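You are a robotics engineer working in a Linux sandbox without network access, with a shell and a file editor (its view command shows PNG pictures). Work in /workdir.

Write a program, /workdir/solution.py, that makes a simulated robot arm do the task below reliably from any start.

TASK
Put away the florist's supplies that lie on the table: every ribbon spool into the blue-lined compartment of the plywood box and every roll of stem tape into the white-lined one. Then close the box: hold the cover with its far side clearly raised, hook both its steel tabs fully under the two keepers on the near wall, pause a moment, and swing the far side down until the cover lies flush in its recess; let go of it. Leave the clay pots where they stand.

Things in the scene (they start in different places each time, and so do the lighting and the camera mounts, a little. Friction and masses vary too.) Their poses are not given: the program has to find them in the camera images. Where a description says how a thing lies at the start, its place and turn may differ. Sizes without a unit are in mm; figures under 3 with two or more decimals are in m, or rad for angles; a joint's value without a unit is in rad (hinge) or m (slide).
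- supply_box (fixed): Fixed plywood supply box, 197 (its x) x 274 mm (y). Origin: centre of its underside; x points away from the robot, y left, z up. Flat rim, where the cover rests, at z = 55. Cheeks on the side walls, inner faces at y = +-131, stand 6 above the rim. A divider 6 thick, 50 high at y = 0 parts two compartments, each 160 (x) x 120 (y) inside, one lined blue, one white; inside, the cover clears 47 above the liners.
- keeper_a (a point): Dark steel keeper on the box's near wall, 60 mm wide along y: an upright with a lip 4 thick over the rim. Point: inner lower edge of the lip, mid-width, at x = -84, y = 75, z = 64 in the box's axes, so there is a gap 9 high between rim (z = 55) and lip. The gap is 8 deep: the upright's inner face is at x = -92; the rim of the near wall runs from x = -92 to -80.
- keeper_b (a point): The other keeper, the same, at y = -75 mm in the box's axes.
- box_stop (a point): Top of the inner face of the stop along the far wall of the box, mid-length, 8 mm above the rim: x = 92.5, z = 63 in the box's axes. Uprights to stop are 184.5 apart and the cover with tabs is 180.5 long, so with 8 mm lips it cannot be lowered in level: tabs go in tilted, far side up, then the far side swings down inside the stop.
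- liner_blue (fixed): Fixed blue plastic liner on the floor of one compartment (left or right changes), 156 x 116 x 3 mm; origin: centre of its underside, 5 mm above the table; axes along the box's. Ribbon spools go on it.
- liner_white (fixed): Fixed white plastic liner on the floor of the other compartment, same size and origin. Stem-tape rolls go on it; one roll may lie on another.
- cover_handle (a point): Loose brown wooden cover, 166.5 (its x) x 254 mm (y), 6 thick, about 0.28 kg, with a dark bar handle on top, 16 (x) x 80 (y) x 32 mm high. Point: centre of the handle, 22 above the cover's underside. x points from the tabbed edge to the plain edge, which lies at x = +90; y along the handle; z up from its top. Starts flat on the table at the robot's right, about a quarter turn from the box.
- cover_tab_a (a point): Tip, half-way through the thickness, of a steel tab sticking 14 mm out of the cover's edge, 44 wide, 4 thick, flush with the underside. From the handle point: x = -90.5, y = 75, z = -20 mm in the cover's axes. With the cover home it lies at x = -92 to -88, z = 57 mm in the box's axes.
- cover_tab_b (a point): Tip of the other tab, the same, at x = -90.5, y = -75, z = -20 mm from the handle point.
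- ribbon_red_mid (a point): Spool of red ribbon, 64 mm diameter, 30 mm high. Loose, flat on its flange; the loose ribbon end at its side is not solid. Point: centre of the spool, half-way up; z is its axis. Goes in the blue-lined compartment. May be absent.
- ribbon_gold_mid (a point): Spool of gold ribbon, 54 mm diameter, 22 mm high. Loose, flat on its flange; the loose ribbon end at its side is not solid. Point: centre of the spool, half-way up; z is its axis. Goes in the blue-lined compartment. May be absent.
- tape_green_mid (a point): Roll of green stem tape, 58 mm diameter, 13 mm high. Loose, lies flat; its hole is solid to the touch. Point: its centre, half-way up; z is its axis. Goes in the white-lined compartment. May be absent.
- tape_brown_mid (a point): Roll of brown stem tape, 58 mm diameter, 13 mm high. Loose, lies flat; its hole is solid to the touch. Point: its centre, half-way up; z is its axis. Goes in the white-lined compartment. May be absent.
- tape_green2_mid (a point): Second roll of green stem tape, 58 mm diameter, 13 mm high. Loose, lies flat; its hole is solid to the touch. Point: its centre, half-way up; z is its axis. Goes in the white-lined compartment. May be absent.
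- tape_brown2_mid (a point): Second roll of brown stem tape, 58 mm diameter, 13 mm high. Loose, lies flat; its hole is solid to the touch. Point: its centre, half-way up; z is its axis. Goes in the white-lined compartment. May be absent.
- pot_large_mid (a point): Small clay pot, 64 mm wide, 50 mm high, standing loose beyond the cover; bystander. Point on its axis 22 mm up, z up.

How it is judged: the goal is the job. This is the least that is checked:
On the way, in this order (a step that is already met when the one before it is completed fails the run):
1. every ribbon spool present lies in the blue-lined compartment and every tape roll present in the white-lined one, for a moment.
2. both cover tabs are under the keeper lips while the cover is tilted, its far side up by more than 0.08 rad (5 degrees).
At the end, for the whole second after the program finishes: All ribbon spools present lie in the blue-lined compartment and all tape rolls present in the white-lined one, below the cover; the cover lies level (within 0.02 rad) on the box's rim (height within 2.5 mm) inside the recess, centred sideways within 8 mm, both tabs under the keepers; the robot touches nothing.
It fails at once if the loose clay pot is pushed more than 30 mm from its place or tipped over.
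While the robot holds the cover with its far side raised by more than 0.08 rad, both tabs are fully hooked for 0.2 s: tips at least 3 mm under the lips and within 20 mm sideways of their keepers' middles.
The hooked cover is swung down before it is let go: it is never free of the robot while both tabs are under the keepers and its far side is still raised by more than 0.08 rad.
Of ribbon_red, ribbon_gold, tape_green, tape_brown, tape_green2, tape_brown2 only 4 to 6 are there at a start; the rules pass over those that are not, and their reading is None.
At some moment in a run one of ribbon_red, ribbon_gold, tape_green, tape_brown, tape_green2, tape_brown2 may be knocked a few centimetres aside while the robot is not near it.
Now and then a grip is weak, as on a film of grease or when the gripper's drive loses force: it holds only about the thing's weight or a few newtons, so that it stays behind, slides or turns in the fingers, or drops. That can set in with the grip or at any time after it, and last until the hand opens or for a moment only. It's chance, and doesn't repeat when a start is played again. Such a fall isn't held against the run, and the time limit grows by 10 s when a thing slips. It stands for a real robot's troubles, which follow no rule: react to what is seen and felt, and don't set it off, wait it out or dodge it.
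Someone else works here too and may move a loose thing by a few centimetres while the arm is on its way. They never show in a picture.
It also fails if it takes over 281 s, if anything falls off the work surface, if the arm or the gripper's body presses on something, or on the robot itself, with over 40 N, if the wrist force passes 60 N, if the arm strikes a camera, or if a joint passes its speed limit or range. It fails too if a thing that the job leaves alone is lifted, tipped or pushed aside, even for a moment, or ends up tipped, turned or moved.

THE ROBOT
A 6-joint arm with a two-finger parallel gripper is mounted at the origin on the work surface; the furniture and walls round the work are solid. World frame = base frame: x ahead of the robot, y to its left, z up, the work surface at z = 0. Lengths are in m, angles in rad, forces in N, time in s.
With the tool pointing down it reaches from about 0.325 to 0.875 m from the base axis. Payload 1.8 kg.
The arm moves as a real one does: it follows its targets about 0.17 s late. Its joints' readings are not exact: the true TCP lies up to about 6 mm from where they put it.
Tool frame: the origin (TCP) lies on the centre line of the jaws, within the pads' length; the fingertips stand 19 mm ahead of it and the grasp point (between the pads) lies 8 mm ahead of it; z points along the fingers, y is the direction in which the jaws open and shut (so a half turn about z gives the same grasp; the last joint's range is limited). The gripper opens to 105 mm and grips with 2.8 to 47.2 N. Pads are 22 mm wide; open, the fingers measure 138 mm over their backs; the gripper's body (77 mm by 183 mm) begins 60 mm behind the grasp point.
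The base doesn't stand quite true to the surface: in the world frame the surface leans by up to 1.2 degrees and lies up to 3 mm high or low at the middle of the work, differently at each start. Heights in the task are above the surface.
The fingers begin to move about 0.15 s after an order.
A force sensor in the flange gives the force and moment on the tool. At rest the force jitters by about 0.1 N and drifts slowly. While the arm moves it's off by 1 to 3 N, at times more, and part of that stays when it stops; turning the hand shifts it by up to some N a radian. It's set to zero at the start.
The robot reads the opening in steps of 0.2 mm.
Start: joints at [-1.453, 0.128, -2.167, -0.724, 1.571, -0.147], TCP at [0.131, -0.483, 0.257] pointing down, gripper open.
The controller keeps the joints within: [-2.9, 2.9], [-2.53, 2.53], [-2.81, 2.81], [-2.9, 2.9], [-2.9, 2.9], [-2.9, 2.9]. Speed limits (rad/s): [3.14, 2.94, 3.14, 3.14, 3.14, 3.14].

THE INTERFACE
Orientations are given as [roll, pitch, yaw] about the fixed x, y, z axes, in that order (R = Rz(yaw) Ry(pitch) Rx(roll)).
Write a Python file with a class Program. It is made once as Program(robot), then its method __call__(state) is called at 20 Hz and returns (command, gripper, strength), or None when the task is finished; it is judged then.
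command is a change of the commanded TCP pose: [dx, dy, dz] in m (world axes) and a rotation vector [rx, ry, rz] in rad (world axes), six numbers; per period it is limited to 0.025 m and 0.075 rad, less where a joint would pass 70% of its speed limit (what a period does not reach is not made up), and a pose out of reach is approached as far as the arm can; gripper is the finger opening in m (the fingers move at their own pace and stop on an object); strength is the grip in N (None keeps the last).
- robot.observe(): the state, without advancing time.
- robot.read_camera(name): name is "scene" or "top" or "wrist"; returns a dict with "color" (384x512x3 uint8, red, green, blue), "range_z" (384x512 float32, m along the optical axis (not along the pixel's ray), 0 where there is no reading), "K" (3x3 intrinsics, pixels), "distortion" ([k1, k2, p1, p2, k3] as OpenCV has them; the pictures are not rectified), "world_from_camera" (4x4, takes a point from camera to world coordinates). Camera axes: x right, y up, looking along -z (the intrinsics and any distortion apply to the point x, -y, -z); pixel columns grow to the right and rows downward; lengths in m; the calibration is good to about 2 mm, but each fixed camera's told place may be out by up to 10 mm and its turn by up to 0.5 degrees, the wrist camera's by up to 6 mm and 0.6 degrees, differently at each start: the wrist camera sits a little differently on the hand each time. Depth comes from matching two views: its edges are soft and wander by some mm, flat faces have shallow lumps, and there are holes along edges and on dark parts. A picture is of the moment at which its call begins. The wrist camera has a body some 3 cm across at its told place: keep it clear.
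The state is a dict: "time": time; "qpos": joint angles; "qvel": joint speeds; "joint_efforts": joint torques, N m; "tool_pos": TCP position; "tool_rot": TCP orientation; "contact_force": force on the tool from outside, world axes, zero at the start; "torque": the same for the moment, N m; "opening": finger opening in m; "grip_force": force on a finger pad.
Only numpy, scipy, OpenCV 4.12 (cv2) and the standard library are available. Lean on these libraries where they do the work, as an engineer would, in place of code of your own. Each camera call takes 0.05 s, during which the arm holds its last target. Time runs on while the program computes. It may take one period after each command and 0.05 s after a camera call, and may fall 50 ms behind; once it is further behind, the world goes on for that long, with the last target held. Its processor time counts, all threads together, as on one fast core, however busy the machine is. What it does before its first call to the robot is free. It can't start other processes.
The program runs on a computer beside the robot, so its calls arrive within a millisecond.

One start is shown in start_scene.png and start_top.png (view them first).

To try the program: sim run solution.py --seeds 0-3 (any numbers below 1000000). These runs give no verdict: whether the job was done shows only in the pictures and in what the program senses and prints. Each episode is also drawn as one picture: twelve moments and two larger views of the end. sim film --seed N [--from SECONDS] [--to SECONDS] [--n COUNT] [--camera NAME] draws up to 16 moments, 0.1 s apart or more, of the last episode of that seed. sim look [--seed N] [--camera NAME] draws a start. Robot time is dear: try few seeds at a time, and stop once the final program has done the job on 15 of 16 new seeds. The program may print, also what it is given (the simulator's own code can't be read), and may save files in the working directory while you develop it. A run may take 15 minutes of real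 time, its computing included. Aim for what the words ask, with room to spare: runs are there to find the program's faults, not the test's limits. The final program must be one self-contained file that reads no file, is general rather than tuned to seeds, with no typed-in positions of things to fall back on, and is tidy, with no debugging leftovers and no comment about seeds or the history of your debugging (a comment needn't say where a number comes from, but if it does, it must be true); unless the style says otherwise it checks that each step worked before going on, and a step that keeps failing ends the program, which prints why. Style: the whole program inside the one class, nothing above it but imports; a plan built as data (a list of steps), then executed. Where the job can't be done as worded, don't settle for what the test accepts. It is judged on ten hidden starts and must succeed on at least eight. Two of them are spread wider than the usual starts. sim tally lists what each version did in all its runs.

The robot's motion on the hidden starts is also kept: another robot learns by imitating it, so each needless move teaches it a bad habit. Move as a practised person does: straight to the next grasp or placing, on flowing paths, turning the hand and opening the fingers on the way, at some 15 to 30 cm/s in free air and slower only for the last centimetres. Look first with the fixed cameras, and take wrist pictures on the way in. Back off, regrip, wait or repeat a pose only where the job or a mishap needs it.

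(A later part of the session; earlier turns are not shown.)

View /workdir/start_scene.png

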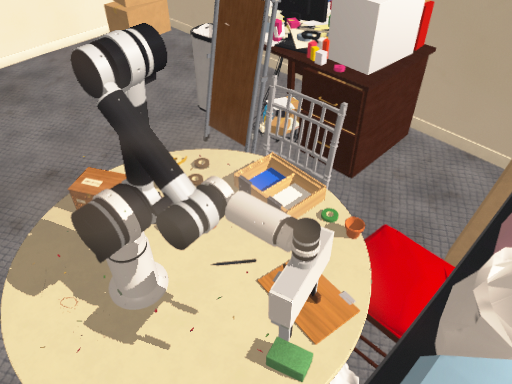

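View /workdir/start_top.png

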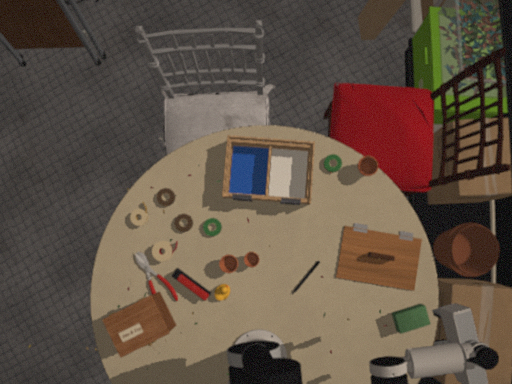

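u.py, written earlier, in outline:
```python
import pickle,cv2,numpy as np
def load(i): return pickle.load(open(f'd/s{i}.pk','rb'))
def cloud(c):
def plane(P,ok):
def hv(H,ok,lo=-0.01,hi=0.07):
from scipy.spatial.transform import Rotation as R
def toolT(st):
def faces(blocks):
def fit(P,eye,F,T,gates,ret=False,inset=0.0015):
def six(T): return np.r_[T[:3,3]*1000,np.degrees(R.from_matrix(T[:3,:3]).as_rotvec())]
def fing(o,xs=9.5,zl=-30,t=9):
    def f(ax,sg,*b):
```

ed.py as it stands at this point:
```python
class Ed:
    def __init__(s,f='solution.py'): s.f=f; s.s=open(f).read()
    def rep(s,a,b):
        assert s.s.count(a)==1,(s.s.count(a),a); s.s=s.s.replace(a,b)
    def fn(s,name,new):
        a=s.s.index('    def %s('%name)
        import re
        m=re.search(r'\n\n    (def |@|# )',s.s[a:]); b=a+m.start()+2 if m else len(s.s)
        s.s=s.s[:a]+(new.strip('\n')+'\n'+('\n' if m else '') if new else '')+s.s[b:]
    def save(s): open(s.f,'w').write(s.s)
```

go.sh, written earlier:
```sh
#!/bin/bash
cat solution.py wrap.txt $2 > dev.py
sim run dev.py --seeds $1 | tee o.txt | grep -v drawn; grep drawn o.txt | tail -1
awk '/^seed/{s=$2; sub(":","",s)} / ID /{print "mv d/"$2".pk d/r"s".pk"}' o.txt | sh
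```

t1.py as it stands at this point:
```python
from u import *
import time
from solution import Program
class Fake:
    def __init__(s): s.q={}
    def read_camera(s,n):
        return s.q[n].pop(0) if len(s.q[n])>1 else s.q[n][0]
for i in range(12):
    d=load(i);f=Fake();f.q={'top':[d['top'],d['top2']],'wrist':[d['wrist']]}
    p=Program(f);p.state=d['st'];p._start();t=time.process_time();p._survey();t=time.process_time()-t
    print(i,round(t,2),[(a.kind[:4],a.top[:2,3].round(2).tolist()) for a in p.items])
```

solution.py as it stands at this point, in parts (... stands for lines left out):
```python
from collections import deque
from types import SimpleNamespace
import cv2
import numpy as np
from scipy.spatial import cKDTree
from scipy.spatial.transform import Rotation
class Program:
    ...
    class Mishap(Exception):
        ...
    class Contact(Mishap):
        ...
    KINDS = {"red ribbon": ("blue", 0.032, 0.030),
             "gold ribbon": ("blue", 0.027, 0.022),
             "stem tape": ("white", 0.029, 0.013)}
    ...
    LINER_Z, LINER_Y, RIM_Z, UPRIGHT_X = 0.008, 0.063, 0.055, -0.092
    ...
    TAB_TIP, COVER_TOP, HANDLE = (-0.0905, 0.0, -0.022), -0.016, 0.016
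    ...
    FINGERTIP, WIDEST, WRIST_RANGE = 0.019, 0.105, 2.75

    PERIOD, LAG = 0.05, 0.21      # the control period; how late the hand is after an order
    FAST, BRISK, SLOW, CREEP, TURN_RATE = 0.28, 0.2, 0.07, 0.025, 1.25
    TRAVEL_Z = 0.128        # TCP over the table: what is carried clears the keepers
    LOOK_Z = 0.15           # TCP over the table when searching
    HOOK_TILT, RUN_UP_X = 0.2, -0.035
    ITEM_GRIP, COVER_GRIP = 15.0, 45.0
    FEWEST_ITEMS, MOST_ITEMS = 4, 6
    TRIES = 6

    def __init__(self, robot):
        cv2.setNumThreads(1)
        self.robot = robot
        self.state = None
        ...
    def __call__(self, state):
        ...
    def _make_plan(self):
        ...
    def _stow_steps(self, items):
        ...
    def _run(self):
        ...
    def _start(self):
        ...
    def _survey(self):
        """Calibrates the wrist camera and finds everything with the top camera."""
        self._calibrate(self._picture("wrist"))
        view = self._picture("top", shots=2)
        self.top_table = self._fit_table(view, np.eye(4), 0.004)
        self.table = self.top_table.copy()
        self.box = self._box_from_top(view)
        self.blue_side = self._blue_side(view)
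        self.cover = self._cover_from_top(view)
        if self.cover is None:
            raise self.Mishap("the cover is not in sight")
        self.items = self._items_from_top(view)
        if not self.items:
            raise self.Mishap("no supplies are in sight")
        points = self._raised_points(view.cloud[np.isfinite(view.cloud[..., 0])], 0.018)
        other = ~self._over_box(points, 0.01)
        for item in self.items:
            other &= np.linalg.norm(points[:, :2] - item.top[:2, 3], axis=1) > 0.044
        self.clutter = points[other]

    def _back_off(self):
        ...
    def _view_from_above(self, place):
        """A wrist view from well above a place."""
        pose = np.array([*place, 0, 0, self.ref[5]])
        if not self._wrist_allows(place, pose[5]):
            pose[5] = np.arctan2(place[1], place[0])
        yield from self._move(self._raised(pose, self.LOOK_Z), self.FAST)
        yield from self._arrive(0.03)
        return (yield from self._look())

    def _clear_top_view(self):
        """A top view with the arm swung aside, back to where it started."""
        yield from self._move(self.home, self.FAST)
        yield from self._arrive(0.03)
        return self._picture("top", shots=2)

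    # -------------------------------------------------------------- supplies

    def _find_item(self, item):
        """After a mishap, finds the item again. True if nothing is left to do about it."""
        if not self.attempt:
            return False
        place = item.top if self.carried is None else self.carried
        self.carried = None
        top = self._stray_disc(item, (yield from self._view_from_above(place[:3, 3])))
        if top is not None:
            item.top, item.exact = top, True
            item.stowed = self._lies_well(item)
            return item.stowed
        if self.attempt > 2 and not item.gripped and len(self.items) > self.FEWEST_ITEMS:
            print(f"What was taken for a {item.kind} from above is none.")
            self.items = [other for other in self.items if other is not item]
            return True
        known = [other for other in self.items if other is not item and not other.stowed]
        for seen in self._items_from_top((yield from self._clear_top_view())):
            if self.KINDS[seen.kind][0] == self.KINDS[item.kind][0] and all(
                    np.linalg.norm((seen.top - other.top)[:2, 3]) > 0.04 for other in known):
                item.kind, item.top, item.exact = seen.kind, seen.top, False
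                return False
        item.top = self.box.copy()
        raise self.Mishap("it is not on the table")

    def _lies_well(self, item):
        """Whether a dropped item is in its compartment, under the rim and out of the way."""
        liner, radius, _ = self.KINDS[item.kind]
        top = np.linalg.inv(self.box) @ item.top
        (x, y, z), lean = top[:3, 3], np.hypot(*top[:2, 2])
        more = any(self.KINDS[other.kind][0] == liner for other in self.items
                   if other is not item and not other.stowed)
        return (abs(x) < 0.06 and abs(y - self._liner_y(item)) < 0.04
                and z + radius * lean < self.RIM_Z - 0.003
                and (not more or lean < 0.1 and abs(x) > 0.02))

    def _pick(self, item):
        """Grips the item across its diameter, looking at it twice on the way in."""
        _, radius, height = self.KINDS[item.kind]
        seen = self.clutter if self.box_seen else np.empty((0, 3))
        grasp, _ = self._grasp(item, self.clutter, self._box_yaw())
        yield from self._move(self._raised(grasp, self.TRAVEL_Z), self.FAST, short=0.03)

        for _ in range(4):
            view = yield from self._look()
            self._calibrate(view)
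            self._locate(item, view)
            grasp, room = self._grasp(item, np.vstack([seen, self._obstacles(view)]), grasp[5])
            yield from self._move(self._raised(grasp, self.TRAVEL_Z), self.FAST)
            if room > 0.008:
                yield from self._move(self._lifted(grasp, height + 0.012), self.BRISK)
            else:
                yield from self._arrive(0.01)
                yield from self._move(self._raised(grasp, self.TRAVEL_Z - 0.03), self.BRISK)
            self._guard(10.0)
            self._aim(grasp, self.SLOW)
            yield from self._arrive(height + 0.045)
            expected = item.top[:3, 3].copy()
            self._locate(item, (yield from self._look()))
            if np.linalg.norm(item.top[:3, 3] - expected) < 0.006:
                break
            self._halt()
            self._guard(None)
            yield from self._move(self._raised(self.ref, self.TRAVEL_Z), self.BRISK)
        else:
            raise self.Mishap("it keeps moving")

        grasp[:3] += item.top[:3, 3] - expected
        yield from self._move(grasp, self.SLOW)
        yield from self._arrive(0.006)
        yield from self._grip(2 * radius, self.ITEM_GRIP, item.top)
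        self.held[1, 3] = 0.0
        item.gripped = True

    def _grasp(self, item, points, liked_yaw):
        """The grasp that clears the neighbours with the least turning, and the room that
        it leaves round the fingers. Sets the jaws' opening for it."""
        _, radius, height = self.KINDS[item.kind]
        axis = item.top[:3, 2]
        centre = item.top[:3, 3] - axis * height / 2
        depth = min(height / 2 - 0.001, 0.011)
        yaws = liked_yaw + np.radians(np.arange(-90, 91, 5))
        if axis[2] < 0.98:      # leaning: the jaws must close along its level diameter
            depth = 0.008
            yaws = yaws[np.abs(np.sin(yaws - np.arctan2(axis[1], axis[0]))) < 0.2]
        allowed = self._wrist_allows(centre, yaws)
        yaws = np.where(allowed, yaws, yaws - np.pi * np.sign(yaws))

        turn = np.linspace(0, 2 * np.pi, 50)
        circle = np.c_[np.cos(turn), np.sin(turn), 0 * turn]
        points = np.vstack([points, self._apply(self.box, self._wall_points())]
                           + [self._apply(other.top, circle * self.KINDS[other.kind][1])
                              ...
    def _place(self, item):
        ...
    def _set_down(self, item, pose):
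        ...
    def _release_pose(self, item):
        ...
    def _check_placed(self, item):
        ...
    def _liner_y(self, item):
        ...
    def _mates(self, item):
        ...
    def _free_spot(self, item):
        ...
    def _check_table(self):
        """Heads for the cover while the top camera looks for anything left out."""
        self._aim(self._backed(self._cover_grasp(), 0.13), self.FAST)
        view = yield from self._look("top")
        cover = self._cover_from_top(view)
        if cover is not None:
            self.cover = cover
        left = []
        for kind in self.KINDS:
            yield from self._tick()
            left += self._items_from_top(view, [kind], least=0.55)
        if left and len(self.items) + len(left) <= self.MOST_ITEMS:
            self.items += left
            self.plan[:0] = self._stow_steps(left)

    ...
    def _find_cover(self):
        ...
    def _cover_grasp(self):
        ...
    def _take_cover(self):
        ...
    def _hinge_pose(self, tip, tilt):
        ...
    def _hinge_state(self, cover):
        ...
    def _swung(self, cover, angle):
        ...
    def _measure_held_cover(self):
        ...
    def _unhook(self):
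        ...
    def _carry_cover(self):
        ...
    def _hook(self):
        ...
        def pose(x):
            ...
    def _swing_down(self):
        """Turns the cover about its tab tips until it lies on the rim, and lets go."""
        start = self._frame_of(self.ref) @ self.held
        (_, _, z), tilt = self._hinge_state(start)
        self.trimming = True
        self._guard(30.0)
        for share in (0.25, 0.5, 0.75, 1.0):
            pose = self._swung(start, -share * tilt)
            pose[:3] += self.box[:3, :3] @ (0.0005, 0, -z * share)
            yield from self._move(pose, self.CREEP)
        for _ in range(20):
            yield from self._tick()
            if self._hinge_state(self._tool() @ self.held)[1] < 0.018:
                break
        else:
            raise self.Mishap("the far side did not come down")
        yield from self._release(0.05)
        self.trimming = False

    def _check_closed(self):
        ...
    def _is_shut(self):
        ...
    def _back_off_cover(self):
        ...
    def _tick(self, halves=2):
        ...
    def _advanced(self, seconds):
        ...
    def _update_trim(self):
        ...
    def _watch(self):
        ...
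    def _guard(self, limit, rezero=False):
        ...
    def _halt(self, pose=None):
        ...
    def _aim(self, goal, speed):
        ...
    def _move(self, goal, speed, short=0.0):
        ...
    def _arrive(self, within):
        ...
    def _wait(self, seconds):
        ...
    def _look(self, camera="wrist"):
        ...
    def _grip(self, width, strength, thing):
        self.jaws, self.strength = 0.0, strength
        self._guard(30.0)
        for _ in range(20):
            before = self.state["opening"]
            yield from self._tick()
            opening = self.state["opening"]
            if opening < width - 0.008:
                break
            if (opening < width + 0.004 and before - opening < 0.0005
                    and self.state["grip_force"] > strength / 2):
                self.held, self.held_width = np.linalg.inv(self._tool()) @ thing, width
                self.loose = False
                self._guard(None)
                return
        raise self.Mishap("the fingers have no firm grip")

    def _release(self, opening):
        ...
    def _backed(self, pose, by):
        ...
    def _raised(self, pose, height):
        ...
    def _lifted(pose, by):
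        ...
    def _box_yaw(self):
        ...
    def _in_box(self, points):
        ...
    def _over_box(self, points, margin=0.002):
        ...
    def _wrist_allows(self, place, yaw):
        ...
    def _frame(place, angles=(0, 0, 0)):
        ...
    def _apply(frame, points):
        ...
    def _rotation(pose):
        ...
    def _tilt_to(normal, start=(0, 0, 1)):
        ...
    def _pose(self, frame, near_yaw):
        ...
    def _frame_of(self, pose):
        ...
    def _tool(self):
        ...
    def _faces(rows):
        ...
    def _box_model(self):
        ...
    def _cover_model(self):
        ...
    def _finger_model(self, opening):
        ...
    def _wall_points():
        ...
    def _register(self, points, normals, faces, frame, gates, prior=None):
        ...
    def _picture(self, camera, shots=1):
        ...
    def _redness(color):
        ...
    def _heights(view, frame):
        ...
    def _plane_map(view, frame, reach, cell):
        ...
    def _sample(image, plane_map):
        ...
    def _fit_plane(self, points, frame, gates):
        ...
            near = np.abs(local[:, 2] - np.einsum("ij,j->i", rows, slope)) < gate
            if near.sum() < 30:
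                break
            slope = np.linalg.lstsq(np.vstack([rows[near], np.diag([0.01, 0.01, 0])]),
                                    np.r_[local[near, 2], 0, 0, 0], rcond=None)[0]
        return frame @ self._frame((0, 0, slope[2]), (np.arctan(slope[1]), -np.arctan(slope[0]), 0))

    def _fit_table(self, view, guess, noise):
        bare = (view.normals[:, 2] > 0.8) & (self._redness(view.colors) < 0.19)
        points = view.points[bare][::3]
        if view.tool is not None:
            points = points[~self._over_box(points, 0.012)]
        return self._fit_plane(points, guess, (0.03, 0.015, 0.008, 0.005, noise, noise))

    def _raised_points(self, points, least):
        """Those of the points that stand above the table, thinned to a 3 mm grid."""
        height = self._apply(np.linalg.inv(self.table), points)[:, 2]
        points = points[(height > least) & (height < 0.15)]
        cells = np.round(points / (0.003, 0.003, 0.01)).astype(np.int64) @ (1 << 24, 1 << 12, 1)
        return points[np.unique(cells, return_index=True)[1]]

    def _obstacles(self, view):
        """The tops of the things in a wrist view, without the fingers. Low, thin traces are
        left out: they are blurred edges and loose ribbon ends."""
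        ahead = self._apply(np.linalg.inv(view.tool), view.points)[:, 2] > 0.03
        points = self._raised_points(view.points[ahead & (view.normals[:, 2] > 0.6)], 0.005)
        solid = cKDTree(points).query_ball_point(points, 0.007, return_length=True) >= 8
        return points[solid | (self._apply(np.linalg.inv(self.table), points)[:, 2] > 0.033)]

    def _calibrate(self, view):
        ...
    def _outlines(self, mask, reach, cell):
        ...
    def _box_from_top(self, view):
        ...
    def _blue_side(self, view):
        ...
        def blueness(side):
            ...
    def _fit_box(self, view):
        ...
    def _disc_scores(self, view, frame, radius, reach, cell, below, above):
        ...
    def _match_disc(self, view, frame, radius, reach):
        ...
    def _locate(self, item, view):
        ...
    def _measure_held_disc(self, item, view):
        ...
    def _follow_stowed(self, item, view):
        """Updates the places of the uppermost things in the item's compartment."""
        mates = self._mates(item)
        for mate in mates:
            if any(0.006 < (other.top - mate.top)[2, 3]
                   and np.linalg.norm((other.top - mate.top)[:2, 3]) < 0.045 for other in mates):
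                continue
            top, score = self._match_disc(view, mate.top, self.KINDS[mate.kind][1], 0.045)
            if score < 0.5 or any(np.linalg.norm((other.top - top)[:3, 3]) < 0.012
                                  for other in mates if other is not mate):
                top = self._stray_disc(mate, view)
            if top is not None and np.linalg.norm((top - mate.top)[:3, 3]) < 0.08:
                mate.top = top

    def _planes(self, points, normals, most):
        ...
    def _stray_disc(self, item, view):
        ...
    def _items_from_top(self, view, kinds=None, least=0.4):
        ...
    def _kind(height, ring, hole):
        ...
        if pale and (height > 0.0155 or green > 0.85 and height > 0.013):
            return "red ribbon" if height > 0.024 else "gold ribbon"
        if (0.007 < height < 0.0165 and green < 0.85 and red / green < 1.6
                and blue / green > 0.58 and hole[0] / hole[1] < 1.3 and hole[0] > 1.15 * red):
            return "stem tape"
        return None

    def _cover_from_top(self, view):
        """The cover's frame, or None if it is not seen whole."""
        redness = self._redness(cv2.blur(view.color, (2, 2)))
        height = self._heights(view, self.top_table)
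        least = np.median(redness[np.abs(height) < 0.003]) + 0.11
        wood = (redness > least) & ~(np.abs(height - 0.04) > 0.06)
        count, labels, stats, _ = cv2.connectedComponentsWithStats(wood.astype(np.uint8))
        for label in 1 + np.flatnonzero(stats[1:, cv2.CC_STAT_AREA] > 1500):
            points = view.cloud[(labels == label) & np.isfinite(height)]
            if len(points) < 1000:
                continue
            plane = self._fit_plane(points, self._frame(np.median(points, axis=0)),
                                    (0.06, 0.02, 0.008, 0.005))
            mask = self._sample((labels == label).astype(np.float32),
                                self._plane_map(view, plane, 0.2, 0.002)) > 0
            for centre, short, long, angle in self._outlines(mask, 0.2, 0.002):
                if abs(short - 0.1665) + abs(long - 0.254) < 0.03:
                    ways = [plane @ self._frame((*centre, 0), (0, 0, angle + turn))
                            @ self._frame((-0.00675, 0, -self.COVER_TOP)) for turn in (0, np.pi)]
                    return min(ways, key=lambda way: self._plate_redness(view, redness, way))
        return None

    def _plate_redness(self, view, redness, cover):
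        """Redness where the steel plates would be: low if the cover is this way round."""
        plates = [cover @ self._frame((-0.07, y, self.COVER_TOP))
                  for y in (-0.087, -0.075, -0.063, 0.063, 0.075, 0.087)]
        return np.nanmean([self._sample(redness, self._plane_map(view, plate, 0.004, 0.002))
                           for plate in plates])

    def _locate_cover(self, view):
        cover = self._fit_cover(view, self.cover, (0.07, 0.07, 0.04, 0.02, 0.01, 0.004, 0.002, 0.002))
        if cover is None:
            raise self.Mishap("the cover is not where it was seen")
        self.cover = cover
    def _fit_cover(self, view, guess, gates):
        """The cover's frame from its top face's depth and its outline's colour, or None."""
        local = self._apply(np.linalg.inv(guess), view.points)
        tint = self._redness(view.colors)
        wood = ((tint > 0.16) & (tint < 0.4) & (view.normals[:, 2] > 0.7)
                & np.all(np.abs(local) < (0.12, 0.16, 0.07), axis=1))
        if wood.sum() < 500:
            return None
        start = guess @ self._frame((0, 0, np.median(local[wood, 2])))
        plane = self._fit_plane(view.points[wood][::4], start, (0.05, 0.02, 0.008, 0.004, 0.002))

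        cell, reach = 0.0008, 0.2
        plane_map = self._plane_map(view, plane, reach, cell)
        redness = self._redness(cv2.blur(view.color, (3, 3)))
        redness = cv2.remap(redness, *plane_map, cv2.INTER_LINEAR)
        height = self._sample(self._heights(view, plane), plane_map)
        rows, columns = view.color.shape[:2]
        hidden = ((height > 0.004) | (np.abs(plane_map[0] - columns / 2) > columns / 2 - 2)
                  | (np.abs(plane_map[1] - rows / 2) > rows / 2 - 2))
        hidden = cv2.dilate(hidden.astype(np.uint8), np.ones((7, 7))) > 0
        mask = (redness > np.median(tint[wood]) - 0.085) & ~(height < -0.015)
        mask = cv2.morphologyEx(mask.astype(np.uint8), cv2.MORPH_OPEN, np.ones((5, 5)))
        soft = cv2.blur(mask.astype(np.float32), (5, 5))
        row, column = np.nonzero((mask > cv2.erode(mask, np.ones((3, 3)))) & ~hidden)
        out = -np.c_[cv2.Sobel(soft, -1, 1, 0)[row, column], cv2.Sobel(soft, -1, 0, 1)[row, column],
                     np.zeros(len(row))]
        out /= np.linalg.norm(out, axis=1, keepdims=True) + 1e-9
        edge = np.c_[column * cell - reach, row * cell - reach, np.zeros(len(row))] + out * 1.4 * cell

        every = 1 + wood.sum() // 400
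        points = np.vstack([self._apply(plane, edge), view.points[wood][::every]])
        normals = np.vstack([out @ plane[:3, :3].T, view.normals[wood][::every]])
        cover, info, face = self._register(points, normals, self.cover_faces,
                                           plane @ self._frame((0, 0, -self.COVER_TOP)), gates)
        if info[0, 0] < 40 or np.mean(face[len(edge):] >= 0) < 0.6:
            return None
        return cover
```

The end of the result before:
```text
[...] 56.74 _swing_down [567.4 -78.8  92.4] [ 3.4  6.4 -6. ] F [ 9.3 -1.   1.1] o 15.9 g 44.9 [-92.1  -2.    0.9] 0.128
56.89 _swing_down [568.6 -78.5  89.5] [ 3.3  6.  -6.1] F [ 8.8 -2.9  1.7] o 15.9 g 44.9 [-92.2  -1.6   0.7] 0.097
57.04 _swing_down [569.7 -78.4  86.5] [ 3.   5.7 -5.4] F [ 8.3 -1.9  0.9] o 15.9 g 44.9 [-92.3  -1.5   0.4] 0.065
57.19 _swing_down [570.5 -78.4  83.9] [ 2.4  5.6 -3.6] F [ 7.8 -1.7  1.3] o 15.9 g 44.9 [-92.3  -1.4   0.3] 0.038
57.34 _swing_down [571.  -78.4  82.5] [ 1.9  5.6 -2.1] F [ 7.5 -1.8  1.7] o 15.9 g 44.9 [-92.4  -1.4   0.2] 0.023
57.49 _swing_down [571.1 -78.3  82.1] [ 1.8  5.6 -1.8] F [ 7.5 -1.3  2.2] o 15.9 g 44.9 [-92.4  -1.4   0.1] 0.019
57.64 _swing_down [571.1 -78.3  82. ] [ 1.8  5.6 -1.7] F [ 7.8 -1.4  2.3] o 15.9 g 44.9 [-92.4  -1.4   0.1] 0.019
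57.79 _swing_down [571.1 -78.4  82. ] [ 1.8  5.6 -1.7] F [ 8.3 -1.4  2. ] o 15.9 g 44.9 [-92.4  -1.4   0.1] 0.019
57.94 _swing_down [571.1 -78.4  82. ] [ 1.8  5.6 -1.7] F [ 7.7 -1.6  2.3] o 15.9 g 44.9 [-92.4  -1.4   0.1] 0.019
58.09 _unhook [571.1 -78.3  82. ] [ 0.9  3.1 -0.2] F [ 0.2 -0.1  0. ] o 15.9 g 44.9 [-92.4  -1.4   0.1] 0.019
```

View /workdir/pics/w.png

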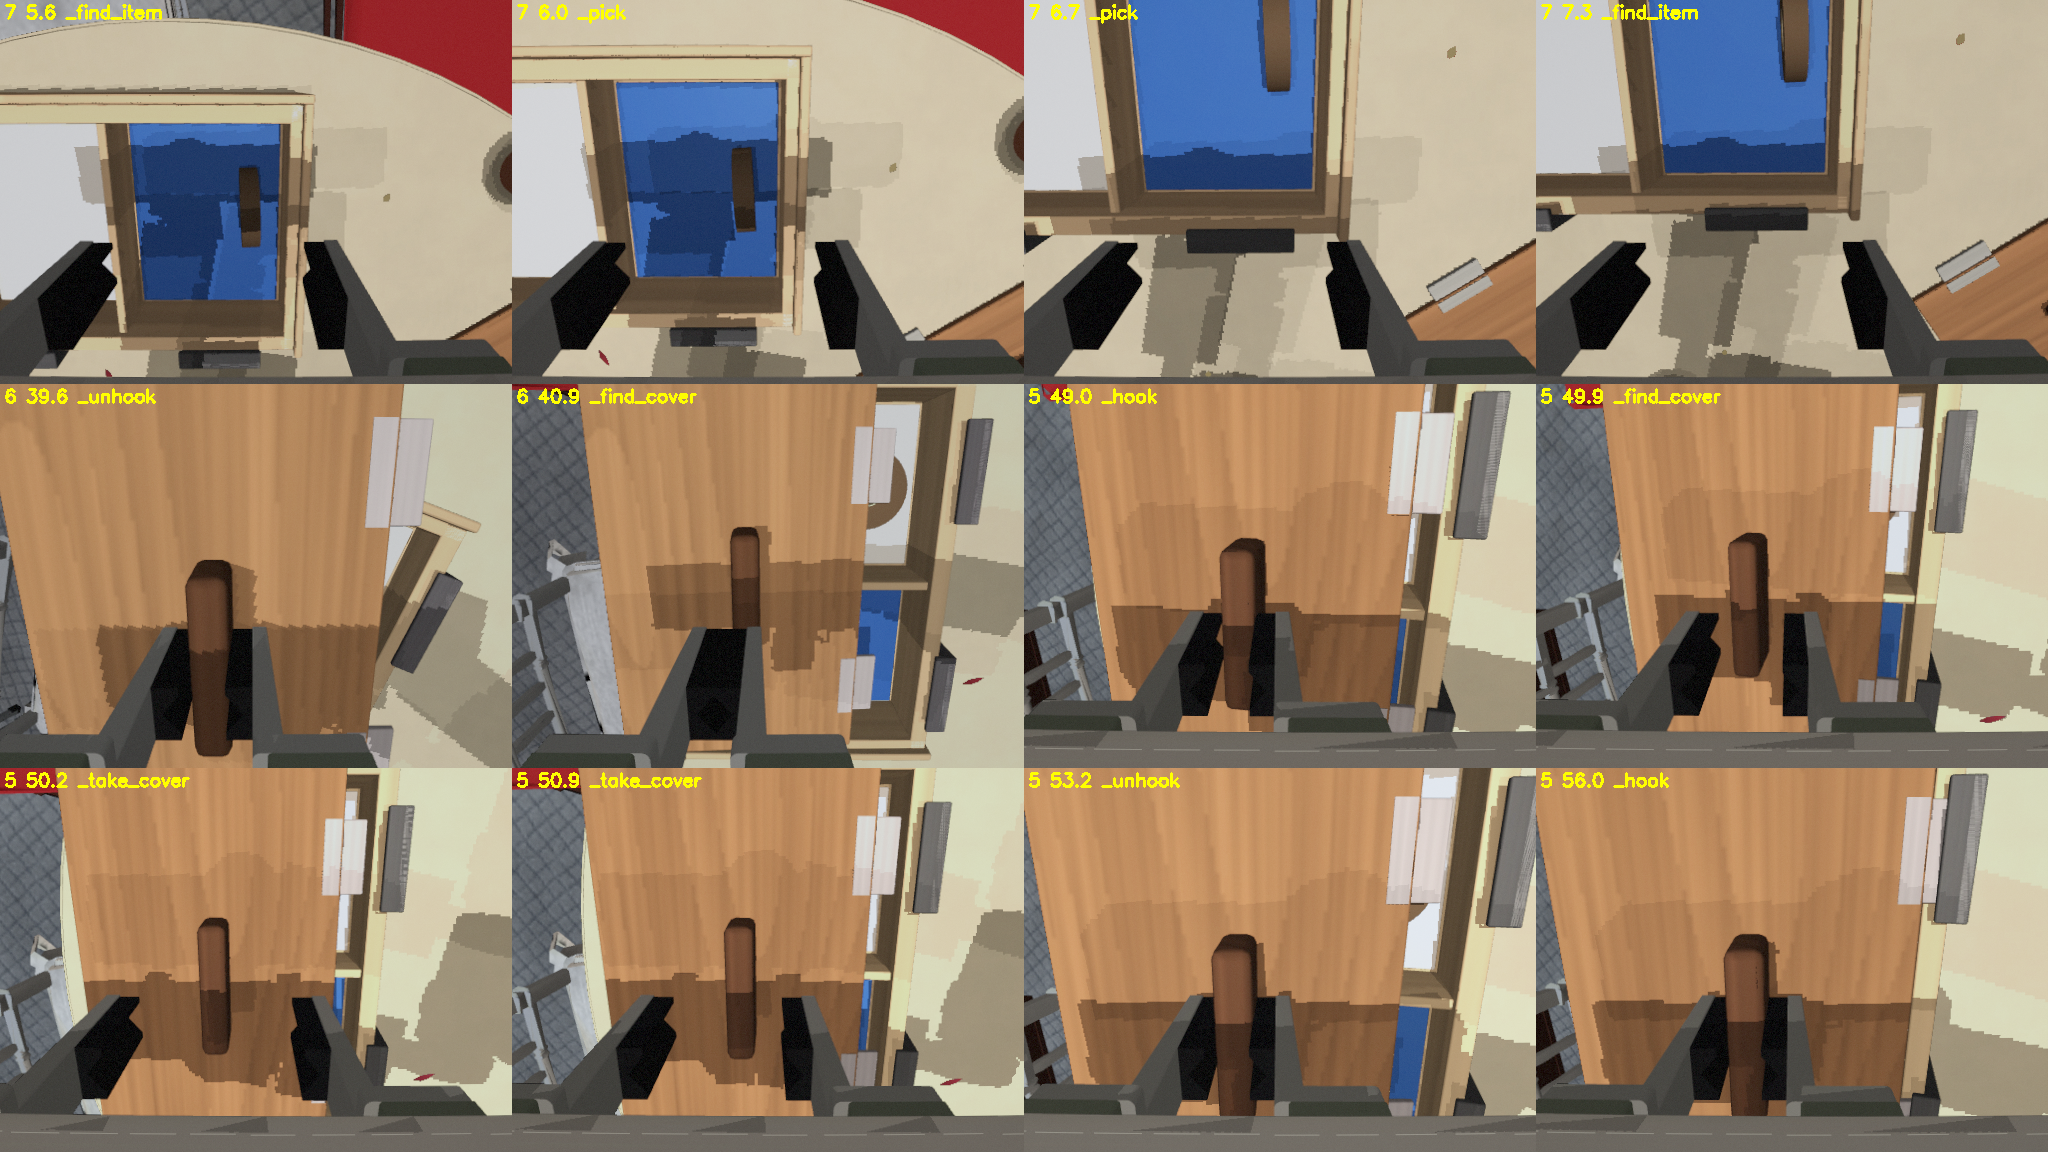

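```bash
cd /workdir; cat > t6.py <<'E'
from u import *
from solution import Program as P
red=P._redness
for s in range(9):
    log,pics,ev=pickle.load(open(f'd/r{s}.pk','rb'))
    c=pics[0][4];Q,ok=cloud(c);co,_=plane(Q,ok);H=Q[...,2]-Q[...,0]*co[0]-Q[...,1]*co[1]-co[2]
    t=red(cv2.blur(c['color'],(3,3)));o=f'{s} table {np.percentile(t[ok&(abs(H)<.002)],[5,50,90])}'
    for p in pics:
        if p[3]['opening']<.02 and p[3]['opening']>.01 and p[2]=='wrist':
            t=red(cv2.blur(p[4]['color'],(3,3)));o+=f' cover {np.percentile(t[10:230,90:340],[2,50,98])}';break
    for p in pics:
        if p[1] in('_place','_find_item'):
            Q,ok=cloud(p[4]);t=red(cv2.blur(p[4]['color'],(3,3)));m=ok&(abs(Q[...,2]-.05)<.012)&(Q[...,1]>-.2);o+=f' ply {np.percentile(t[m],[10,50,90])}';break
    print(o)
    w=[(round(l[0]['time'],2),round(l[0]['grip_force'],1)) for l in log if l[2]==0 and .5<l[0]['grip_force']<7];print('    ',w)
E
python3 t6.py
```

```text
0 table [0.03 0.03 0.03] cover [0.15 0.15 0.19] ply [0.05 0.07 0.07]
     [(4.06, 6.3), (4.11, 3.4), (4.16, 3.2), (4.21, 3.1), (25.96, 2.8), (26.01, 1.8)]
1 table [0.04 0.04 0.05] cover [0.17 0.17 0.21]
     []
2 table [0.03 0.03 0.04] cover [0.14 0.16 0.2 ]
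     []
3 table [0.03 0.03 0.04] cover [0.13 0.14 0.19]
     []
4 table [-0.01  0.    0.04] cover [0.14 0.15 0.21]
     []
5 table [-0.01 -0.01  0.04] cover [0.15 0.16 0.21] ply [-0.01  0.02  0.1 ]
     [(47.74, 0.9), (47.79, 1.0)]
6 table [-0.    0.01  0.03] cover [-0.27  0.01  0.03] ply [0.04 0.05 0.09]
     [(10.55, 1.6), (10.6, 1.1)]
7 table [0.03 0.04 0.04] ply [0.02 0.08 0.11]
     []
8 table [-0.01  0.01  0.06] cover [-0.25 -0.01  0.11] ply [0.07 0.09 0.1 ]
     []
```

```bash
cd /workdir; python3 - <<'E'
from ed import Ed
e=Ed()
e.rep("    FEWEST_ITEMS,","    COVER_REDNESS = 0.115   # in the wrist camera: the table and the plywood stay below it\n    FEWEST_ITEMS,")
e.rep("wood = ((tint > 0.16) &","wood = ((tint > self.COVER_REDNESS) &")
e.rep("mask = (redness > np.median(tint[wood]) - 0.085) &","mask = (redness > np.percentile(tint[wood], 25) - 0.05) &")
e.fn('_fit_table','''
    def _fit_table(self, view, guess, noise):
        bare = view.normals[:, 2] > 0.8
        if view.tool is not None:
            bare &= self._redness(view.colors) < self.COVER_REDNESS
            bare &= ~self._over_box(view.points, 0.012)
        return self._fit_plane(view.points[bare][::3], guess,
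                               (0.03, 0.015, 0.008, 0.005, noise, noise))
''')
e.fn('_cover_from_top','''
    def _cover_from_top(self, view):
        """The cover's frame, or None if it is not seen whole."""
        redness = self._redness(cv2.blur(view.color, (2, 2)))
        height = self._heights(view, self.top_table)
        table = np.median(redness[np.abs(height) < 0.003])
        for margin in (0.11, 0.14, 0.17, 0.08):
            wood = (redness > table + margin) & ~(np.abs(height - 0.045) > 0.065)
            wood = cv2.morphologyEx(wood.astype(np.uint8), cv2.MORPH_OPEN, np.ones((3, 3)))
            _, labels, stats, _ = cv2.connectedComponentsWithStats(wood)
            for label in 1 + np.flatnonzero(stats[1:, cv2.CC_STAT_AREA] > 1500):
                ways = self._cover_outline(view, labels == label)
                if ways:
                    return min(ways, key=lambda way: self._plate_redness(view, redness, way))
        return None

    def _cover_outline(self, view, patch):
        """The two ways round that the cover could lie on a patch of pixels of its size."""
        points = view.cloud[patch & np.isfinite(view.cloud[..., 0])]
        if len(points) < 1000:
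            return []
        plane = self._fit_plane(points, self._frame(np.median(points, axis=0)),
                                (0.06, 0.02, 0.008, 0.005))
        mask = self._sample(patch.astype(np.float32), self._plane_map(view, plane, 0.2, 0.002)) > 0
        return [plane @ self._frame((*centre, 0), (0, 0, angle + turn))
                @ self._frame((-0.00675, 0, -self.COVER_TOP))
                for centre, short, long, angle in self._outlines(mask, 0.2, 0.002)
                if abs(short - 0.1665) + abs(long - 0.254) < 0.03 for turn in (0, np.pi)]
''')
e.rep('''        for _ in range(20):
            yield from self._tick()
            if self._hinge_state(self._tool() @ self.held)[1] < 0.018:
                break
        else:
            raise''','''        for _ in range(10):
            yield from self._tick()
            tilt = self._hinge_state(self._tool() @ self.held)[1]
            if tilt < 0.018:
                break
        if tilt > 0.045:
            raise''')
e.fn('_stray_disc','''
    def _unexplained(self, item, view):
        """The points of a wrist view, and their normals, that belong to nothing known but
        the item."""
        points = view.points
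        above = self._apply(np.linalg.inv(self.table), points)[:, 2]
        keep = (above > 0.006) & (above < 0.11)
        keep &= self._apply(np.linalg.inv(view.tool), points)[:, 2] > 0.04
        points, normals = points[keep], view.normals[keep]

        x, y, z = self._in_box(points).T
        wall = (np.abs(x) > 0.077) | (np.abs(y) > 0.12)
        box_top = np.select([x < -0.081, wall, np.abs(y) < 0.006], [0.071, 0.065, 0.053], 0.011)
        keep = ~(self._over_box(points, 0.004) & (z < box_top))
        x, y, z = self._apply(np.linalg.inv(self.cover), points).T
        keep &= ~((np.abs(x) < 0.095) & (np.abs(y) < 0.132) & (z < self.COVER_TOP + 0.006))
        for other in self.items:
            if other is not item:
                x, y, z = self._apply(np.linalg.inv(other.top), points).T
                keep &= (np.hypot(x, y) > 0.036) | (z > 0.005)
        return points[keep], normals[keep]

    def _stray_disc(self, item, view):
        """The top face of a disc, level or leaning, that is none of the other items."""
        _, radius, height = self.KINDS[item.kind]
        best, least = None, 0.5
        for plane in self._planes(*self._unexplained(item, view), 8):
            top, score = self._match_disc(view, plane, radius, 0.025)
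            level = top[2, 2] > 0.99
            stands = self._apply(np.linalg.inv(self.table), top[:3, 3])[2] - height
            misfit = level and not self._over_box(top[:3, 3]) and not -0.003 < stands < 0.0075
            known = any(np.linalg.norm((other.top - top)[:2, 3]) < 0.025
                        and abs((other.top - top)[2, 3]) < (0.006 if other.exact else 0.03)
                        for other in self.items if other is not item)
            if score > least and not misfit and not known:
                best, least = top, score
        return best

    def _standing_disc(self, item, view):
        """The highest point of the item if it stands on its edge, and its axis; else None."""
        _, radius, height = self.KINDS[item.kind]
        points, normals = self._unexplained(item, view)
        points = points[normals[:, 2] > 0.5]
        points = points[cKDTree(self.clutter[:, :2]).query(points[:, :2])[0] > 0.02]
        points = points[self._apply(np.linalg.inv(self.table), points)[:, 2] > 2 * radius - 0.016]
        if len(points) < 25:
            return None
        crowd = cKDTree(points).query_ball_point(points, 0.012, return_length=True)
        ridge = points[np.linalg.norm(points - points[crowd.argmax()], axis=1) < 0.04]
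        peak = np.percentile(ridge[:, 2], 90)
        ridge = ridge[ridge[:, 2] > peak - 0.01]
        spread, axes = np.linalg.eigh(np.cov(ridge[:, :2].T))
        if len(ridge) < 25 or np.sqrt(12 * spread[0]) > height + 0.008:
            return None
        return np.array([*ridge[:, :2].mean(axis=0), peak]), np.r_[axes[:, 0], 0]
''')
e.fn('_find_item','''
    def _find_item(self, item):
        """After a mishap, finds the item again. True if nothing is left to do about it."""
        if not self.attempt:
            return False
        place = (item.top if self.carried is None else self.carried)[:3, 3]
        self.carried = None
        for _ in range(3):
            view = yield from self._view_from_above(place)
            self._fit_box(view)
            self.table = self._fit_table(view, self.table, 0.002)
            top = self._stray_disc(item, view)
            if top is not None:
                item.top, item.exact = top, True
                item.stowed = self._lies_well(item)
                if item.stowed or not self._over_box(top[:3, 3]) or self._grasp(
                        item, self.clutter, self._box_yaw())[1] > 0.003:
                    return item.stowed
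                place = yield from self._drag(top[:3, 3], self._way_out(top[:3, 3]) * 0.025)
                continue
            standing = self._standing_disc(item, view)
            if standing is None:
                return (yield from self._find_from_top(item))
            place = yield from self._topple(item, *standing)
        item.top = self._frame(place)
        raise self.Mishap("it cannot be got at")

    def _find_from_top(self, item):
        """Looks for the item all over the table. True if there never was such an item."""
        if self.attempt > 2 and not item.gripped and len(self.items) > self.FEWEST_ITEMS:
            print(f"What was taken for a {item.kind} from above is none.")
            self.items = [other for other in self.items if other is not item]
            return True
        view = yield from self._clear_top_view()
        known = [other for other in self.items if other is not item and not other.stowed]
        for seen in self._items_from_top(view):
            if self.KINDS[seen.kind][0] == self.KINDS[item.kind][0] and all(
                    np.linalg.norm((seen.top - other.top)[:2, 3]) > 0.04 for other in known):
                item.kind, item.top, item.exact = seen.kind, seen.top, False
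                return False
        new = self._other_things(view, known)
        new = new[(cKDTree(self.clutter).query(new)[0] > 0.02) & (new[:, 2] < 0.075)]
        crowd = cKDTree(new).query_ball_point(new, 0.025, return_length=True)
        item.top = self._frame(new[crowd.argmax()]) if np.any(crowd > 25) else self.box.copy()
        raise self.Mishap("it does not lie flat on the table")

    def _way_out(self, place):
        """The level direction from a place to the middle of its compartment or, on the
        table, away from the table's edge and the nearest other thing."""
        if self._over_box(place):
            middle = (0, np.copysign(self.LINER_Y, self._in_box(place)[1]), 0)
            way = (self._apply(self.box, middle) - place)[:2]
        else:
            things = np.vstack([self.clutter, self._apply(self.box, self._wall_points())])[:, :2]
            away = place[:2] - things[np.linalg.norm(things - place[:2], axis=1).argmin()]
            way = away * 0.003 / (away @ away) ** 1.5 - place[:2]
        return np.r_[way / np.linalg.norm(way), 0]

    def _topple(self, item, peak, axis):
        """Pulls over an item that stands on its edge; returns where it should fall."""
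        _, radius, height = self.KINDS[item.kind]
        axis = axis * np.sign(axis @ self._way_out(peak))
        rise = np.hypot(2 * radius, height) - 2 * radius
        return (yield from self._drag(peak, axis * (height + 0.015) + (0, 0, rise / 2)))

    def _drag(self, point, way):
        """Presses the closed fingertips on a point and draws it along; returns where to."""
        pose = np.array([*point[:2], point[2] + self.FINGERTIP, 0, 0, self._box_yaw()])
        self.jaws = 0.002
        yield from self._move(self._raised(pose, self.TRAVEL_Z), self.BRISK)
        yield from self._move(self._lifted(pose, 0.012), self.SLOW)
        yield from self._arrive(0.006)
        self._guard(3.5, rezero=True)
        try:
            yield from self._move(self._lifted(pose, -0.008), self.CREEP / 2)
            yield from self._wait(0.3)
        except self.Contact:
            self._guard(30.0)
            yield from self._move(self.ref + np.r_[way - (0, 0, 0.001), 0, 0, 0], 0.04)
            yield from self._wait(0.3)
        self._guard(40.0)
        yield from self._move(self._raised(self.ref, self.TRAVEL_Z), self.BRISK)
        self._guard(None, rezero=True)
        self.jaws = 0.09
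        return point + way
''')
e.rep('''        points = self._raised_points(view.cloud[np.isfinite(view.cloud[..., 0])], 0.018)
        other = ~self._over_box(points, 0.01)
        for item in self.items:
            other &= np.linalg.norm(points[:, :2] - item.top[:2, 3], axis=1) > 0.044
        self.clutter = points[other]
''','''        self.clutter = self._other_things(view, self.items)
''')
e.rep('''    def _obstacles(''','''    def _other_things(self, view, items):
        """Points of a top view on whatever stands about besides the box and these items."""
        points = self._raised_points(view.cloud[np.isfinite(view.cloud[..., 0])], 0.018)
        other = ~self._over_box(points, 0.01)
        for item in items:
            other &= np.linalg.norm(points[:, :2] - item.top[:2, 3], axis=1) > 0.044
        return points[other]

    def _obstacles(''')
e.rep('''        yield from self._arrive(0.03)
        return (yield from self._look())
''','''        yield from self._arrive(0.03)
        yield from self._wait(0.1)
        return (yield from self._look())
''')
e.save()
E
(cat inj.txt; cat <<'E'
    ITEMS=3; COVER=(0.6,3.0)
    def inject(s,out):
        h=s.held is not None; t=s.state['time']
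        if h and not s.was:
            s.at=None; s.wall=None
            if s.held_width>.02 and s.n<s.ITEMS: s.wall=s.rng.uniform(.12,.23)
            if s.held_width<.02 and s.c<1: s.at=t+s.rng.uniform(*s.COVER); s.c+=1
        s.was=h
        if h and (s.at and t>=s.at or s.wall and s.state['tool_pos'][2]>.1 and abs(s._in_box(s.state['tool_pos'])[1])<s.wall):
            s.n+=1; s.at=s.wall=None; s.left=3; s.o=s.state['opening']+.012; print('%.1f DROP'%t,s.phase,(s._in_box(s.state['tool_pos'])*1000).round())
        if s.left: s.left-=1; return out[0],s.o,out[2]
        return out
    def _drag(s,p,w):
        print('%.1f drag'%s.state['time'],(s._in_box(p)*1000).round(),(w*1000).round()); return (yield from super()._drag(p,w))
    def _lies_well(s,i):
        r=super()._lies_well(i); print('   found',(s._in_box(i.top[:3,3])*1000).round(),'tilt',round(np.degrees(np.arccos(i.top[2,2]))),r); return r
E
) > inj2.txt; python3 - <<'E'
s=open('/workdir/t1.py').read().replace("for a in p.items])","for a in p.items].__len__(),six(p.cover))");open('/workdir/t1.py','w').write(s)
E
python3 t1.py; ./go.sh 6-9 inj2.txt
```

```text
0 0.16 4 [ 372.09 -344.53   20.48   -0.74    1.57 -152.59]
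1 0.2 6 [ 381.64 -331.83   18.14    0.19   -0.42  162.65]
2 0.2 6 [ 325.3  -357.22   18.71    0.66   -2.33  172.55]
3 0.19 5 [ 392.97 -326.26   21.7    -2.     -0.07  163.11]
4 0.2 4 [ 337.   -342.12   19.79   -0.07    0.43 -156.59]
5 0.2 5 [ 368.22 -357.37   19.06    0.55   -1.72  168.04]
6 0.16 4 [ 317.34 -366.71   34.31    1.39    0.56  176.13]
7 0.23 5 [ 385.81 -335.48   16.55    2.13    0.42 -149.33]
8 0.23 4 [ 324.08 -384.8    32.13   -0.47   -0.34 -175.73]
9 0.23 4 [ 434.32 -304.28   23.87    1.23   -0.82 -167.8 ]
10 0.19 5 [ 362.5  -321.17   23.3    -1.06    1.74 -169.99]
11 0.16 6 [ 314.07 -373.19   22.94    0.89    0.56  160.02]
seed 6: ran (69.27 s, 0.07 s of it while the program computed)
  peaks (forces smoothed over 0.04 s; joint_speed as a share of its limit): {'wrist_N': 15.62, 'joint_speed': 0.3}
  printed:
    5.7 DROP _place [-51. 169. 122.]
    6.2 s, stow the red ribbon: it slipped out of the fingers.
    6.8 drag [ 1. 84. 69.] [ 13. -43.   3.]
    11.0 drag [ 2. 68. 69.] [ 14. -43.   3.]
    15.1 drag [ 6. 57. 69.] [-12.  43.   3.]
    18.8 s, stow the red ribbon: it cannot be got at.
    19.3 drag [-7. 97. 68.] [ 11. -44.   3.]
    23.4 drag [-4. 72. 69.] [ 16. -42.   3.]
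    27.5 drag [ 1. 52. 69.] [-12.  43.   3.]
    31.1 s, stow the red ribbon: it cannot be got at.
    31.6 drag [-11.  93.  69.] [ 12. -43.   3.]
    35.7 drag [-10.  73.  69.] [ 14. -43.   3.]
    39.8 drag [-5. 61. 69.] [-15.  42.   3.]
    43.5 s, stow the red ribbon: it cannot be got at.
    43.9 drag [-20. 100.  68.] [  9. -44.   3.]
    48.0 drag [-11.  63.  69.] [  8. -44.   3.]
    52.0 drag [-5. 33. 69.] [-9. 44.  3.]
    55.7 s, stow the red ribbon: it cannot be got at.
    56.1 drag [-14.  76.  68.] [  2. -45.   3.]
    60.2 drag [-12.  36.  68.] [-8. 44.  3.]
    64.3 drag [-20.  78.  68.] [  1. -45.   3.]
    68.0 s, stow the red ribbon: it cannot be got at.
    Stopped: could not stow the red ribbon in 6 tries.
    ID 022fdab9 items 4
seed 7: ran (69.9 s)
  peaks (forces smoothed over 0.04 s; joint_speed as a share of its limit): {'wrist_N': 11.53, 'joint_speed': 0.47}; upsets: ['tape_brown knocked at 39.0 s']
  printed:
    4.5 DROP _place [   2. -173.  126.]
    4.9 s, stow the stem tape: it slipped out of the fingers.
       found [ 14. -43.  21.] tilt 0 False
    9.6 DROP _place [ 17. -42. 108.]
    10.0 s, stow the stem tape: it slipped out of the fingers.
       found [ 17. -43.  21.] tilt 1 False
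    14.4 DROP _place [ 21. -41. 108.]
    14.8 s, stow the stem tape: it slipped out of the fingers.
       found [ 27. -32.  21.] tilt 1 False
    15.4 drag [ 27. -32.  21.] [-18. -17.   0.]
       found [ 13. -51.  21.] tilt 1 False
    41.1 s, stow the red ribbon: it slipped out of the fingers.
       found [-97. 330.  30.] tilt 1 False
    60.1 DROP _hook [ 26. -33. 145.]
    60.5 s, close the box: it slipped out of the fingers.
    final tip [-92.8  -3.3   0.3] -0.0023
    Done: the supplies are stowed and the box is closed.
    ID 02159cfd items 5
seed 8: stopped at 89.75 s: the program stopped with an error, or used up its computing time (89.75 s)
  peaks (forces smoothed over 0.04 s; joint_speed as a share of its limit): {'wrist_N': 43.4, 'joint_speed': 0.59}; upsets: ['tape_green2 knocked at 23.4 s', 'ribbon_gold was moved 16 mm at 23.9 s']
  printed:
    Traceback (most recent call last):
      File "/workdir/dev.py", line 1406, in __call__
        pickle.dump((s.log,s.pics,s.ev),open('/workdir/d/%s.pk'%k,'wb'));print('ID',k,'items',len(s.items))
        ~~~~~~~~~~~^^^^^^^^^^^^^^^^^^^^^^^^^^^^^^^^^^^^^^^^^^^^^^^^^^^^^
    OSError: [Errno 27] File too large
    5.6 DROP _place [  65. -135.  117.]
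    6.1 s, stow the stem tape: it slipped out of the fingers.
       found [ 46. -94.  21.] tilt 1 True
    10.3 DROP _place [  5. 146. 129.]
    10.8 s, stow the stem tape: it slipped out of the fingers.
       found [-17.  72.  21.] tilt 1 False
    15.1 DROP _place [-13.  71. 108.]
    15.5 s, stow the stem tape: it slipped out of the fingers.
       found [ 2. 41. 21.] tilt 1 False
    39.6 s, stow the stem tape: the hand met something.
    45.7 s, stow the stem tape: it does not lie flat on the table.
       found [-32. -41.  21.] tilt 1 True
    57.1 s, stow the stem tape: the hand met something.
    57.2 s, stow the stem tape: the hand met something.
    57.2 s, stow the stem tape: the hand met something.
    57.3 s, stow the stem tape: the hand met something.
    63.4 s, stow the stem tape: it does not lie flat on the table.
       found [-32. -41.  21.] tilt 1 True
    69.8 s, stow the stem tape: there is no room in its compartment.
       found [-30. 339.  13.] tilt 1 False
    75.3 s, stow the stem tape: it does not lie where it was put.
       found [-36. -61.  34.] tilt 1 True
    79.2 s, close the box: it slipped out of the fingers.
    final tip [-92.2  -3.9  -0. ] 0.0005
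    Done: the supplies are stowed and the box is closed.
seed 9: ran (62.2 s)
  peaks (forces smoothed over 0.04 s; joint_speed as a share of its limit): {'wrist_N': 11.83, 'joint_speed': 0.49}; upsets: ['ribbon_gold was moved 22 mm at 3.7 s', 'tape_green2 knocked at 40.5 s']
  printed:
    6.2 DROP _place [-96. 147. 131.]
    6.7 s, stow the stem tape: it slipped out of the fingers.
       found [-31.  67.  21.] tilt 1 False
    10.8 DROP _place [-28.  66. 107.]
    11.2 s, stow the stem tape: it slipped out of the fingers.
       found [-5. 32. 21.] tilt 1 False
    15.8 DROP _place [ -2.  32. 108.]
    16.3 s, stow the stem tape: it slipped out of the fingers.
       found [ 1. 35. 21.] tilt 1 False
    47.1 DROP _unhook [-133. -254.  141.]
    47.6 s, close the box: it slipped out of the fingers.
    final tip [-91.8  -3.6  -0.2] 0.0032
    Done: the supplies are stowed and the box is closed.
    ID 02250952 items 4
4 run
seed 9 drawn, picture: /workdir/pics/film_46_9.png
```

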